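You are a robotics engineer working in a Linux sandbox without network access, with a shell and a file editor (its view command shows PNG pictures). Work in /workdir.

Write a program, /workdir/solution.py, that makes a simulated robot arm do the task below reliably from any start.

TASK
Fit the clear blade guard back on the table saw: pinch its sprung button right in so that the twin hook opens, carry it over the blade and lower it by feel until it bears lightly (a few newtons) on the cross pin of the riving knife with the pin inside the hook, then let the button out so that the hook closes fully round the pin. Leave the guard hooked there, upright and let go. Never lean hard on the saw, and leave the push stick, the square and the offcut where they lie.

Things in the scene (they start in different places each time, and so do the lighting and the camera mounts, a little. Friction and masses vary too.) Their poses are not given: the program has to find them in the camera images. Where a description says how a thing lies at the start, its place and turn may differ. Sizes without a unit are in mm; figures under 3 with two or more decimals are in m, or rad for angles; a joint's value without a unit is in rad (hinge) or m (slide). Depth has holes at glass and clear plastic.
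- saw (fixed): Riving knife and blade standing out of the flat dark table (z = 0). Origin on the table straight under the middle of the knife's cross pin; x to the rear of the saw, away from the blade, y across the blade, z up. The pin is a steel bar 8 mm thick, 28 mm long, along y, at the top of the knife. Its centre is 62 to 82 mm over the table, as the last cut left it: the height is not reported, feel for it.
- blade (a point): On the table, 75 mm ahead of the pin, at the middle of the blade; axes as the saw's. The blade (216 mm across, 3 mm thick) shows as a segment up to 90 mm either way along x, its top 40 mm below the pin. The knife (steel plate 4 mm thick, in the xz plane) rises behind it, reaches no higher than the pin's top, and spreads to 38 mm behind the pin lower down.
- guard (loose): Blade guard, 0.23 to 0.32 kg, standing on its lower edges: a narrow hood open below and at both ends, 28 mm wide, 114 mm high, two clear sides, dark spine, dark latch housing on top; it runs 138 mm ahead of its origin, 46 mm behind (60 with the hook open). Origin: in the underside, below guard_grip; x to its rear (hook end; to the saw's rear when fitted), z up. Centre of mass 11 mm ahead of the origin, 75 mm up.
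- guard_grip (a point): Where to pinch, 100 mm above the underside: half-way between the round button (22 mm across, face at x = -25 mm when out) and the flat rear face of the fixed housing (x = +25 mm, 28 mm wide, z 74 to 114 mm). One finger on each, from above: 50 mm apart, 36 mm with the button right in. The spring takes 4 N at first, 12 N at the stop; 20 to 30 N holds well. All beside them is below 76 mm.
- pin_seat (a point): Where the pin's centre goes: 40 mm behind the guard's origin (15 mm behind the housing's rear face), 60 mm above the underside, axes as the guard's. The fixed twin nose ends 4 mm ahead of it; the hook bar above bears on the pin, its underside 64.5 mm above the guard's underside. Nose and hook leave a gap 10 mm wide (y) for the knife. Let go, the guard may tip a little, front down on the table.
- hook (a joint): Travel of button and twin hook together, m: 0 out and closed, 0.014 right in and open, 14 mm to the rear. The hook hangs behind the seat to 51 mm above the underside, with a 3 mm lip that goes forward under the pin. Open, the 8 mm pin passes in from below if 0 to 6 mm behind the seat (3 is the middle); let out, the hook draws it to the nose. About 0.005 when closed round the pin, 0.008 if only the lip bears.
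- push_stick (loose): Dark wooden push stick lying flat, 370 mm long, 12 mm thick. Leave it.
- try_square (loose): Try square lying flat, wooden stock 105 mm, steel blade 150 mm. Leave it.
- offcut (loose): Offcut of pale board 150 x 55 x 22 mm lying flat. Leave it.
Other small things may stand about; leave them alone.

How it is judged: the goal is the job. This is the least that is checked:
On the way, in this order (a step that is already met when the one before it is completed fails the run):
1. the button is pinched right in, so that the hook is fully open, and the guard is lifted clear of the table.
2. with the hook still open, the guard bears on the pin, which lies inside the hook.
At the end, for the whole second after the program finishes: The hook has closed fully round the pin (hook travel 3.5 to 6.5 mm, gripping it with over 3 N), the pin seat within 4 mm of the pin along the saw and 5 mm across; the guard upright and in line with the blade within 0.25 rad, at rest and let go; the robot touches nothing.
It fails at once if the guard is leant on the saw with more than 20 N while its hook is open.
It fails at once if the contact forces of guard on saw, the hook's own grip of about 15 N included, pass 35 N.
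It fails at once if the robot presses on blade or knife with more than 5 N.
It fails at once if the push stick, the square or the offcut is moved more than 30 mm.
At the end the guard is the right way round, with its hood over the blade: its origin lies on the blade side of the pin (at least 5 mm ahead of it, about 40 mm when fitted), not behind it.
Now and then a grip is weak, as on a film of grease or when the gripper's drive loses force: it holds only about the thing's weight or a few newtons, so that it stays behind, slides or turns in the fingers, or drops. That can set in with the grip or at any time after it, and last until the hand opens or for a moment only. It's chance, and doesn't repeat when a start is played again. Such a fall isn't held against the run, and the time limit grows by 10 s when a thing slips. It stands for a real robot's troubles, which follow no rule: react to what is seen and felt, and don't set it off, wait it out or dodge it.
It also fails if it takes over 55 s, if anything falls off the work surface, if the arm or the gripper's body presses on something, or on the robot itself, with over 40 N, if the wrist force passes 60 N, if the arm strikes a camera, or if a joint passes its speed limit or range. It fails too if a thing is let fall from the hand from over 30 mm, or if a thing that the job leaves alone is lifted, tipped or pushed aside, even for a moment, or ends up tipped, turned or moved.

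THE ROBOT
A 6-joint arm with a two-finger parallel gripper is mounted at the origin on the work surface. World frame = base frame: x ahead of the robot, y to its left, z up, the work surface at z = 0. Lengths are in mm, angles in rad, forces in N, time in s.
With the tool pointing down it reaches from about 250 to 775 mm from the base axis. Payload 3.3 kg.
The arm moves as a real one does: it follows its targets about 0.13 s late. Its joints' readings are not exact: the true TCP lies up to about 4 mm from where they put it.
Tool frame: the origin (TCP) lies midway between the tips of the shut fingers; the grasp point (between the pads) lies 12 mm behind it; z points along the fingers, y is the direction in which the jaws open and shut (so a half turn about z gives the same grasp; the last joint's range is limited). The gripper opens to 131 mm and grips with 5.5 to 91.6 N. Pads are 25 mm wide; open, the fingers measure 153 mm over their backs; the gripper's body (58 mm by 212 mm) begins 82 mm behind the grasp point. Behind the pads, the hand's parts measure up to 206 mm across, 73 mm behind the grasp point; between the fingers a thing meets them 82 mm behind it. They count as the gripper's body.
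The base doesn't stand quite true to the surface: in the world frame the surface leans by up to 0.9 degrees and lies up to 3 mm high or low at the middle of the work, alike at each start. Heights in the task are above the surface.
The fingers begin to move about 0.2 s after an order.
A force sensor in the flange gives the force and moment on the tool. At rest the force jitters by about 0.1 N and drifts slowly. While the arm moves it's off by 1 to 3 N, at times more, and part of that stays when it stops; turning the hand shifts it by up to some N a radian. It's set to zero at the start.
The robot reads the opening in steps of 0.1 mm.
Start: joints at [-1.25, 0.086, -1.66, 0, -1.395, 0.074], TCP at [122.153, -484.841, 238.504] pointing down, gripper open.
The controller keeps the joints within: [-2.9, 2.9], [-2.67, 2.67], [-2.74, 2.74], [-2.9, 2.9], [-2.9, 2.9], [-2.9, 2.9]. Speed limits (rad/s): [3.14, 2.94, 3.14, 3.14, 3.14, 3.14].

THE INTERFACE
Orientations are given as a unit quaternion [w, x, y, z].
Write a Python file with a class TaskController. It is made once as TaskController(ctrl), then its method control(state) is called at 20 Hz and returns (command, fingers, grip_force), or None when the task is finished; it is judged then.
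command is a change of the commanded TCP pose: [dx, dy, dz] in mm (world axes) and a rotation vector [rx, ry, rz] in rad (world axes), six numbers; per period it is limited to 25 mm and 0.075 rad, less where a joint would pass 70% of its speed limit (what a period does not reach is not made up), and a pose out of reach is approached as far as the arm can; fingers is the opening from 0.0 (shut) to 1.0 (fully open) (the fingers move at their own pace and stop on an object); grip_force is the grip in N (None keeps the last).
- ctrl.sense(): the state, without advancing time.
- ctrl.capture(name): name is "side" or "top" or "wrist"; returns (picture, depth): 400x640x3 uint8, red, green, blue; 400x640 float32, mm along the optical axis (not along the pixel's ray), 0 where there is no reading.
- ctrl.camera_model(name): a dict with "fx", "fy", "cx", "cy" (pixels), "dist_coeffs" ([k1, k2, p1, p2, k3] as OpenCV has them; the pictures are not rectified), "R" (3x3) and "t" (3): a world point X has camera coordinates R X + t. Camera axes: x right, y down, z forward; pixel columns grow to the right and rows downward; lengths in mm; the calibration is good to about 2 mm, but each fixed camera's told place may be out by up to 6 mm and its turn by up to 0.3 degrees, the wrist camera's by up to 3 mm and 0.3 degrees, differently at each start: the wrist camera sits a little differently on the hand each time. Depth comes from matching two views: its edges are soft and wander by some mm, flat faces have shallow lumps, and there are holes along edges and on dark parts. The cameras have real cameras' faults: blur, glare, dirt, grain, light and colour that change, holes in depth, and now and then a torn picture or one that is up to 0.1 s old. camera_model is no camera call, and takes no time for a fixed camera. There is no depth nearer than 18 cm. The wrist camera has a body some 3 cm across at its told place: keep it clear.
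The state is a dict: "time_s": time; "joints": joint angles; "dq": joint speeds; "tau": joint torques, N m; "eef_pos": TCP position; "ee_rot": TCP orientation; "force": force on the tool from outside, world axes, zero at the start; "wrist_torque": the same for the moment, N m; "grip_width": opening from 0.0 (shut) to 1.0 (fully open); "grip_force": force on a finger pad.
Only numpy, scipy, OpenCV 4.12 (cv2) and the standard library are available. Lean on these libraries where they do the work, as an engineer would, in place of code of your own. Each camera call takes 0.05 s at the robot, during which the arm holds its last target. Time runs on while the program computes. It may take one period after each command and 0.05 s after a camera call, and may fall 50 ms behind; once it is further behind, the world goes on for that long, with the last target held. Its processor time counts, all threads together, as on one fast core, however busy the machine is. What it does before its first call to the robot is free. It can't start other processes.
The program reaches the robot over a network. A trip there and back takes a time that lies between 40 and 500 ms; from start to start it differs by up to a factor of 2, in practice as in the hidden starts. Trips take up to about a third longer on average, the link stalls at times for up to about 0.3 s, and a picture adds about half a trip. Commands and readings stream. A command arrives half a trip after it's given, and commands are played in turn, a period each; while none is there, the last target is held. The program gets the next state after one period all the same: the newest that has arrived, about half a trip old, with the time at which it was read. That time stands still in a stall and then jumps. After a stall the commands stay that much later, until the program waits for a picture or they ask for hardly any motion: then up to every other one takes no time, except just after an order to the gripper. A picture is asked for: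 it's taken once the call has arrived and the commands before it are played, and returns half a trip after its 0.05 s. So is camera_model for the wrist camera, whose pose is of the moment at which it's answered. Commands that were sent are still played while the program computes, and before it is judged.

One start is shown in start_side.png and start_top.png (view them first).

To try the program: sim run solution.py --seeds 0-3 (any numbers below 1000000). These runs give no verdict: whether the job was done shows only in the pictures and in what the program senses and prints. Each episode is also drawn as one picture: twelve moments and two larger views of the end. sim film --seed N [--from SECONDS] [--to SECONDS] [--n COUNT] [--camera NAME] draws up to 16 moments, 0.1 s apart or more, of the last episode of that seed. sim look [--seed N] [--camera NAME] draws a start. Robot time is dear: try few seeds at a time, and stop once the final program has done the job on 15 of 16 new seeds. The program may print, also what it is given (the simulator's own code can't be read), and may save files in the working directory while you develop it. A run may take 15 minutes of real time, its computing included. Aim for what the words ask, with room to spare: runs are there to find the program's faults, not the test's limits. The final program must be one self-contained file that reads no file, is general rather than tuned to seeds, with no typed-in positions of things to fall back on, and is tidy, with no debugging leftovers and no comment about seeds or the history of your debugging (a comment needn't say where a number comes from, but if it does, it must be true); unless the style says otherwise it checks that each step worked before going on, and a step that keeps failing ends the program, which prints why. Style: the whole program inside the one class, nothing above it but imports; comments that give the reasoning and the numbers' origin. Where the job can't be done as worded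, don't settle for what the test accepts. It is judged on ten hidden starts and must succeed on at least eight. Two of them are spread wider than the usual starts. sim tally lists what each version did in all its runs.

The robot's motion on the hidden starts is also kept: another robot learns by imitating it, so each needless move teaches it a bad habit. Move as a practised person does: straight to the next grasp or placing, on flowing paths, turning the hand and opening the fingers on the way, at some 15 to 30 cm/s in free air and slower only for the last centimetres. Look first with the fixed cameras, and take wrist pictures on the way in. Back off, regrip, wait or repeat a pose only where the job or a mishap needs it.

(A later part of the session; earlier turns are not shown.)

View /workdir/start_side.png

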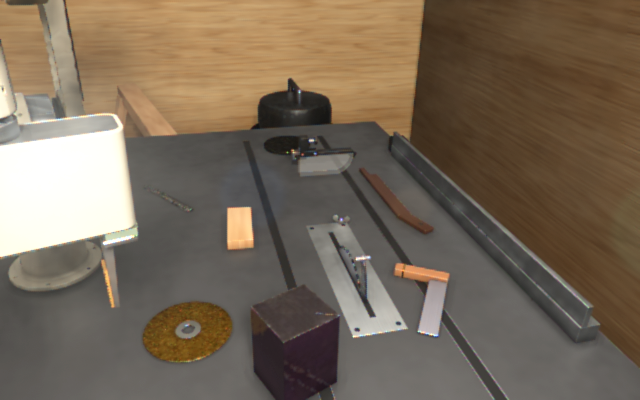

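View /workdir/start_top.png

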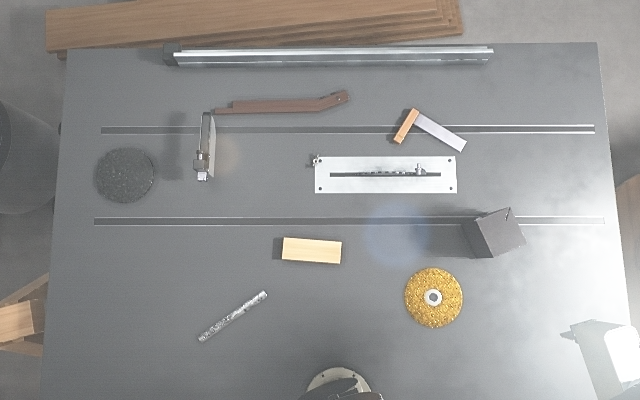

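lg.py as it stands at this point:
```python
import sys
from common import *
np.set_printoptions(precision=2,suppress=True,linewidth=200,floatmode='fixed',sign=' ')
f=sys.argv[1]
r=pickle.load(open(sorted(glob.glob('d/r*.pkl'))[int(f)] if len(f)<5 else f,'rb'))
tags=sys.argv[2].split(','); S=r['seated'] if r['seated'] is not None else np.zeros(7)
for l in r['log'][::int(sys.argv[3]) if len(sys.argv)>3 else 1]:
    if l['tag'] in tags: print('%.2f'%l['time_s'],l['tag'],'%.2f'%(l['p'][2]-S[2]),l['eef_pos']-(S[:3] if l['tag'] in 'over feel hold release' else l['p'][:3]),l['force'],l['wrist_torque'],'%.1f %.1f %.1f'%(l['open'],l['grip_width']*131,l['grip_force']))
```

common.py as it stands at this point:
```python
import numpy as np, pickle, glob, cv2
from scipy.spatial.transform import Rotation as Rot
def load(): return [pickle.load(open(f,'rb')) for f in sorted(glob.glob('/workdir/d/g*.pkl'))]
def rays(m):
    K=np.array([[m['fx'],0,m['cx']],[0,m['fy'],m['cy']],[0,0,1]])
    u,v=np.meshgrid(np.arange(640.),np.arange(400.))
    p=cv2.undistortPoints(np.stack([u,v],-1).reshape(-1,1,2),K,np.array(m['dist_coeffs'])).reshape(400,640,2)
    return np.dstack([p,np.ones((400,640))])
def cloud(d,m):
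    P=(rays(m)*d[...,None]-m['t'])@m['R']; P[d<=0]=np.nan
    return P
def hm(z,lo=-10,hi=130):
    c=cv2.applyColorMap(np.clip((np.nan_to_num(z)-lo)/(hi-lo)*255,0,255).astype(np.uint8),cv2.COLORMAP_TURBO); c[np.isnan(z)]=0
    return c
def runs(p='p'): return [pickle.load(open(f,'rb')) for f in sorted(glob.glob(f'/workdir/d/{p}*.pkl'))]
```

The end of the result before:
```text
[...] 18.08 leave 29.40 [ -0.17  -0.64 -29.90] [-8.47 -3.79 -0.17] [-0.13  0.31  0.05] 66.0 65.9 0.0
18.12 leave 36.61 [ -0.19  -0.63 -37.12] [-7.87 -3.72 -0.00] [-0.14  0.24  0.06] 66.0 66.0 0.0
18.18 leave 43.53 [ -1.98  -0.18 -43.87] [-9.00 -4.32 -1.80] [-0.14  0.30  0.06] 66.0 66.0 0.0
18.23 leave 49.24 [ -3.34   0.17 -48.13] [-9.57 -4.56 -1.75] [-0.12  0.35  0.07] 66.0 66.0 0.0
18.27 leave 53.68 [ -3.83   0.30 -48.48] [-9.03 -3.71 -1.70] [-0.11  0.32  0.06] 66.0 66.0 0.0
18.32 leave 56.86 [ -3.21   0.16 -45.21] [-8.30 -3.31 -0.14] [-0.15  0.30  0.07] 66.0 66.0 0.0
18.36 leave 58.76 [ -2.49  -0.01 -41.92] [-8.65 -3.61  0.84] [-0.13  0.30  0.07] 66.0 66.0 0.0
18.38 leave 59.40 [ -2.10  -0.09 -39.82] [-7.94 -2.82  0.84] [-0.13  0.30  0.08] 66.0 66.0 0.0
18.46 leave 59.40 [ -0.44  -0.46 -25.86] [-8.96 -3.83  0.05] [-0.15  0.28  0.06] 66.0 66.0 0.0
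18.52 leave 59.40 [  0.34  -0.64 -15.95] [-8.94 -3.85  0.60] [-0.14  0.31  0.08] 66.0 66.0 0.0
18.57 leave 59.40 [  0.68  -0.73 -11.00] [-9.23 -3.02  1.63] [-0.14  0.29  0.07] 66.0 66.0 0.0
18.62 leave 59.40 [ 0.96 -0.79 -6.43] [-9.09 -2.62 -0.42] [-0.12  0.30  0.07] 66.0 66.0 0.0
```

View /workdir/pics/film_17_0.png

```bash
cd /workdir; python3 lg.py -1 reach,carry 3; python3 -c "
from common import *
r=runs('r')[-1]
cv2.imwrite('m.png',np.vstack([cv2.resize(p[2][150:300,200:440,::-1],None,fx=4,fy=4,interpolation=cv2.INTER_CUBIC) for p in r['pics'][-2:]]))
for l in r['log'][::25]: print(l['joints'].round(3), l['p'].round(3))
"
```

View /workdir/m.png

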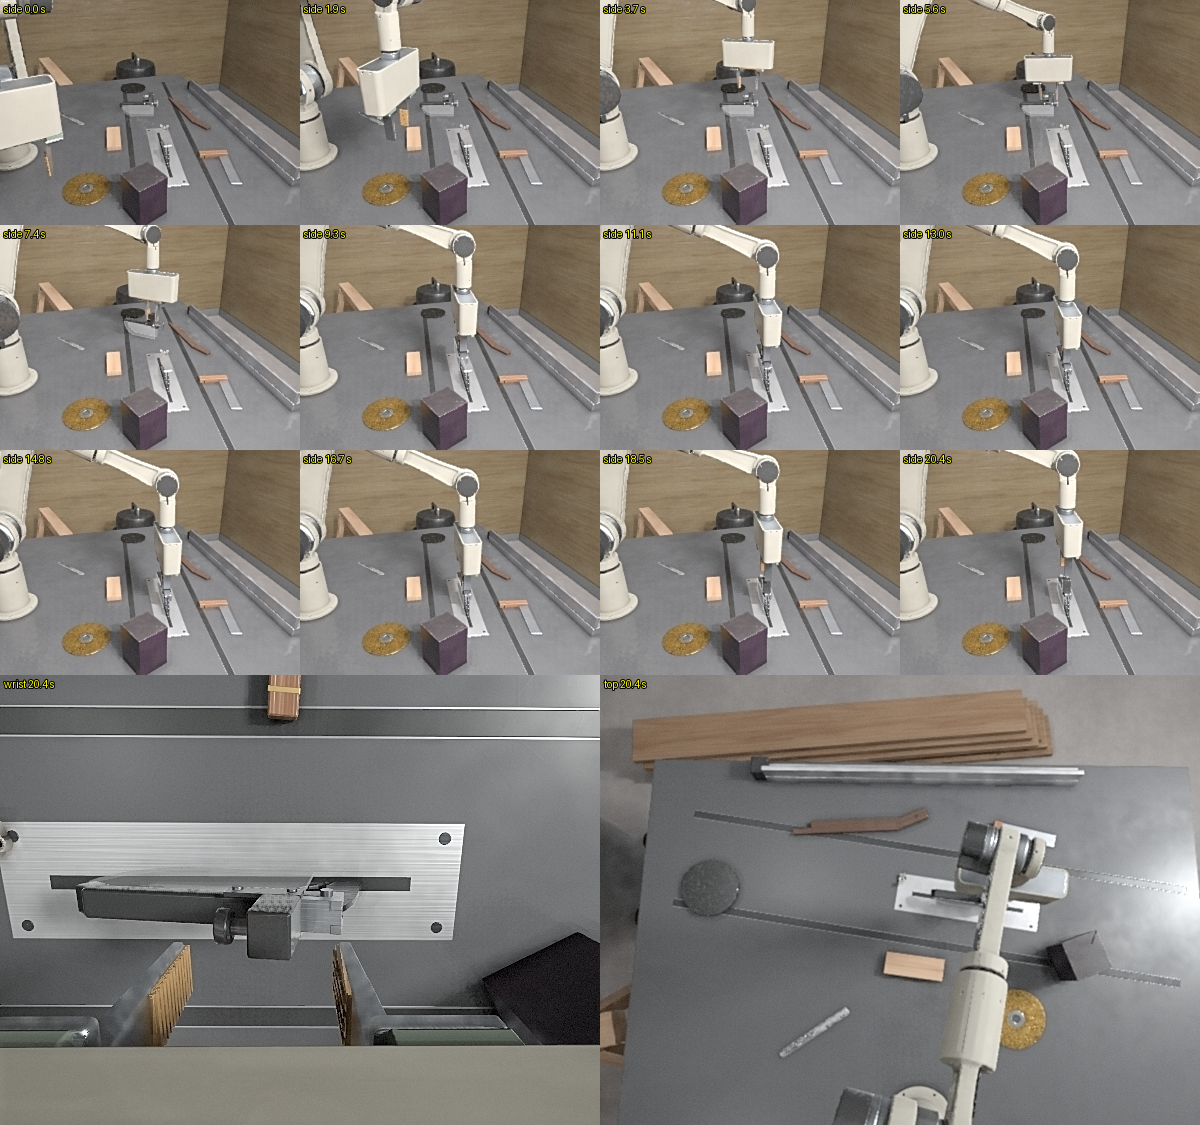

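```text
0.00 reach 139.31 [-1.26 -1.01  0.00] [ 0.00  0.00  0.00] [-0.00 -0.00  0.00] 72.0 131.0 0.0
0.62 reach 139.30 [-8.48 -6.81 -0.00] [ 0.12 -0.13  0.24] [ 0.00 -0.01 -0.00] 72.0 131.0 0.0
0.74 reach 139.20 [-25.67 -20.92   0.20] [-0.63 -0.15 -0.37] [-0.01  0.03 -0.01] 72.0 131.0 0.0
0.93 reach 138.84 [-45.50 -38.42   1.34] [-1.13 -0.81 -0.87] [-0.05  0.07 -0.00] 72.0 114.8 0.0
1.05 reach 138.03 [-66.49 -57.15   1.70] [-1.61 -0.51  0.15] [-0.05  0.07  0.00] 72.0 86.6 0.0
1.19 reach 136.79 [-77.03 -68.96   2.70] [-1.76 -0.72 -0.13] [-0.05  0.09  0.00] 72.0 72.8 0.0
1.34 reach 135.13 [-78.08 -73.85   4.00] [-3.23  0.57 -1.96] [-0.02  0.11  0.01] 72.0 72.0 0.0
1.52 reach 133.01 [-69.23 -69.70   5.03] [-4.58  0.68  0.46] [-0.02  0.12  0.01] 72.0 72.0 0.0
1.66 reach 130.44 [-70.57 -75.14   6.30] [-4.00 -0.59  1.03] [-0.01  0.16  0.03] 72.0 72.0 0.0
1.82 reach 127.39 [-65.04 -73.81   7.19] [-5.67 -0.67  0.31] [-0.04  0.19  0.03] 72.0 72.0 0.0
1.97 reach 123.87 [-64.32 -77.64   8.46] [-5.22 -2.75 -0.32] [-0.06  0.22  0.03] 72.0 72.0 0.0
2.11 reach 119.86 [-63.26 -81.59  10.36] [-7.38 -1.85  0.18] [-0.09  0.25  0.06] 72.0 72.0 0.0
2.23 reach 115.35 [-65.03 -89.24  13.73] [-8.09 -2.13  0.90] [-0.09  0.25  0.05] 72.0 72.0 0.0
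2.39 reach 110.35 [-62.71 -88.57  12.75] [-9.48 -4.73 -1.18] [-0.15  0.30  0.08] 72.0 72.0 0.0
2.52 reach 104.84 [-62.52 -94.66  14.26] [-10.91  -5.26  -0.06] [-0.14  0.31  0.08] 72.0 72.0 0.0
2.69 reach 98.85 [-56.53 -92.96  15.24] [-10.37  -5.84  -0.34] [-0.21  0.34  0.09] 72.0 72.0 0.0
2.85 reach 92.36 [-51.97 -92.99  16.33] [-9.46 -8.43  0.94] [-0.25  0.35  0.09] 72.0 72.0 0.0
3.02 reach 85.40 [-45.19 -88.66  16.70] [-10.31 -10.17   2.26] [-0.30  0.33  0.10] 72.0 72.0 0.0
3.17 reach 77.96 [-42.92 -92.38  18.29] [-10.91  -9.70  -1.05] [-0.34  0.34  0.13] 72.0 72.0 0.0
3.32 reach 70.06 [-39.44 -93.93  19.58] [ -8.37 -13.23  -0.17] [-0.37  0.33  0.13] 72.0 72.0 0.0
3.48 reach 62.65 [-33.73 -88.47  19.46] [ -9.18 -11.60  -0.86] [-0.41  0.32  0.14] 72.0 72.0 0.0
3.62 reach 57.37 [-26.85 -75.94  17.58] [ -9.45 -13.13  -1.49] [-0.45  0.28  0.15] 72.0 72.0 0.0
3.77 reach 54.53 [-17.68 -51.43  12.65] [ -7.69 -13.79   0.37] [-0.42  0.27  0.16] 72.0 72.0 0.0
3.90 reach 53.90 [-10.49 -28.27   7.56] [ -7.22 -14.24  -1.49] [-0.40  0.22  0.16] 72.0 72.0 0.0
4.07 reach 53.90 [-3.85 -8.01  3.03] [ -7.11 -14.10   1.10] [-0.42  0.24  0.17] 72.0 72.0 0.0
6.04 carry -13.54 [-0.35  1.79 -1.24] [ -7.59 -14.16   1.04] [-0.31  0.73  0.14] 20.0 35.1 24.9
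6.18 carry -3.57 [ -0.41   0.88 -11.15] [ -7.19 -14.02  -0.49] [-0.31  0.37  0.10] 20.0 35.1 25.0
6.33 carry 18.60 [ -0.21   1.95 -33.04] [ -7.02 -14.62  -2.65] [-0.51  0.18  0.16] 20.0 35.1 25.0
6.48 carry 39.98 [ -0.29   7.58 -50.69] [ -7.72 -14.90  -4.17] [-0.50  0.20  0.17] 20.0 35.1 25.0
6.63 carry 46.54 [  1.80  16.53 -37.90] [ -7.31 -14.36  -3.46] [-0.48  0.17  0.18] 20.0 35.1 25.0
6.76 carry 46.54 [  5.82  31.18 -15.70] [ -7.23 -14.51  -1.19] [-0.46  0.19  0.16] 20.0 35.1 25.0
6.93 carry 46.54 [ 10.87  51.26   1.08] [ -7.23 -13.52  -0.69] [-0.46  0.20  0.16] 20.0 35.1 25.0
7.08 carry 46.54 [ 14.95  77.53   2.38] [ -7.50 -12.80  -1.62] [-0.39  0.21  0.15] 20.0 35.1 25.0
7.24 carry 46.54 [ 14.91  90.57   1.68] [ -8.16 -11.09  -3.66] [-0.37  0.24  0.16] 20.0 35.1 25.0
7.38 carry 46.54 [  16.70  100.18    1.89] [ -8.14 -10.91  -2.57] [-0.38  0.28  0.14] 20.0 35.1 25.0
7.54 carry 46.54 [ 16.02  96.15   2.16] [-9.39 -8.64 -2.93] [-0.35  0.30  0.12] 20.0 35.1 25.0
7.68 carry 46.54 [ 15.69  93.87   2.22] [-11.91  -8.44  -2.07] [-0.32  0.31  0.11] 20.0 35.1 25.0
7.81 carry 46.54 [ 14.13  84.48   2.28] [-8.91 -5.80 -3.10] [-0.27  0.32  0.10] 20.0 35.1 25.0
7.96 carry 46.54 [  9.50  57.18   2.31] [-9.92 -5.51 -2.62] [-0.30  0.33  0.08] 20.0 35.1 25.0
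8.12 carry 46.54 [  4.17  26.18   2.29] [-10.23  -4.74  -1.78] [-0.27  0.32  0.06] 20.0 35.1 25.0
8.27 carry 46.54 [ 0.85  8.52  2.28] [-8.65 -4.29 -2.57] [-0.28  0.33  0.06] 20.0 35.1 25.0
[-1.25   0.086 -1.661  0.    -1.395  0.074] [ 1.23376e+02 -4.83620e+02  2.38092e+02 -1.31900e+00  0.00000e+00
  1.00000e-03  0.00000e+00]
[-0.838 -0.057 -1.814  0.    -1.386 -0.091] [ 3.36237e+02 -2.78700e+02  2.28255e+02 -4.38000e-01  0.00000e+00
 -1.00000e-03 -0.00000e+00]
[-0.064  0.063 -1.761  0.    -1.315 -0.445] [ 5.26438e+02  2.22610e+01  1.86548e+02  7.03000e-01  1.00000e-03
 -3.00000e-03 -0.00000e+00]
[ 0.372  0.425 -1.433  0.004 -1.281 -0.915] [ 5.85692e+02  1.92109e+02  1.46788e+02  1.29300e+00  0.00000e+00
 -4.00000e-03 -0.00000e+00]
[ 0.379  0.485 -1.507  0.005 -1.147 -0.94 ] [ 5.90732e+02  1.92976e+02  8.44110e+01  1.31500e+00 -1.00000e-03
 -5.00000e-03  0.00000e+00]
[ 0.339  0.416 -1.457  0.005 -1.258 -0.865] [ 5.75238e+02  1.01148e+02  1.45318e+02  8.77000e-01  1.00000e-03
 -4.00000e-03  0.00000e+00]
[-0.137  0.273 -1.644  0.005 -1.227 -0.012] [ 5.38164e+02 -1.18570e+02  1.45318e+02 -1.71000e-01  4.00000e-03
  0.00000e+00  0.00000e+00]
[-0.24   0.346 -1.614  0.009 -1.171 -0.1  ] [ 5.46717e+02 -1.68623e+02  1.14577e+02 -1.44000e-01  8.00000e-03
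 -7.00000e-03 -0.00000e+00]
[-0.24   0.353 -1.624  0.009 -1.158 -0.1  ] [ 5.46717e+02 -1.68623e+02  1.09577e+02 -1.44000e-01  8.00000e-03
 -7.00000e-03 -0.00000e+00]
[-0.24   0.358 -1.629  0.009 -1.148 -0.1  ] [ 5.46717e+02 -1.68623e+02  1.04577e+02 -1.44000e-01  8.00000e-03
 -7.00000e-03 -0.00000e+00]
[-0.24   0.363 -1.634  0.01  -1.138 -0.1  ] [ 5.46717e+02 -1.68623e+02  9.95770e+01 -1.44000e-01  8.00000e-03
 -7.00000e-03 -0.00000e+00]
[-0.24   0.365 -1.635  0.01  -1.134 -0.1  ] [ 5.46717e+02 -1.68623e+02  9.81770e+01 -1.44000e-01  8.00000e-03
 -7.00000e-03 -0.00000e+00]
[-0.24   0.366 -1.636  0.012 -1.132 -0.1  ] [ 5.46717e+02 -1.68623e+02  9.81770e+01 -1.44000e-01  8.00000e-03
 -7.00000e-03 -0.00000e+00]
[-0.241  0.366 -1.637  0.01  -1.132 -0.1  ] [ 5.46717e+02 -1.68623e+02  9.81770e+01 -1.44000e-01  8.00000e-03
 -7.00000e-03 -0.00000e+00]
```

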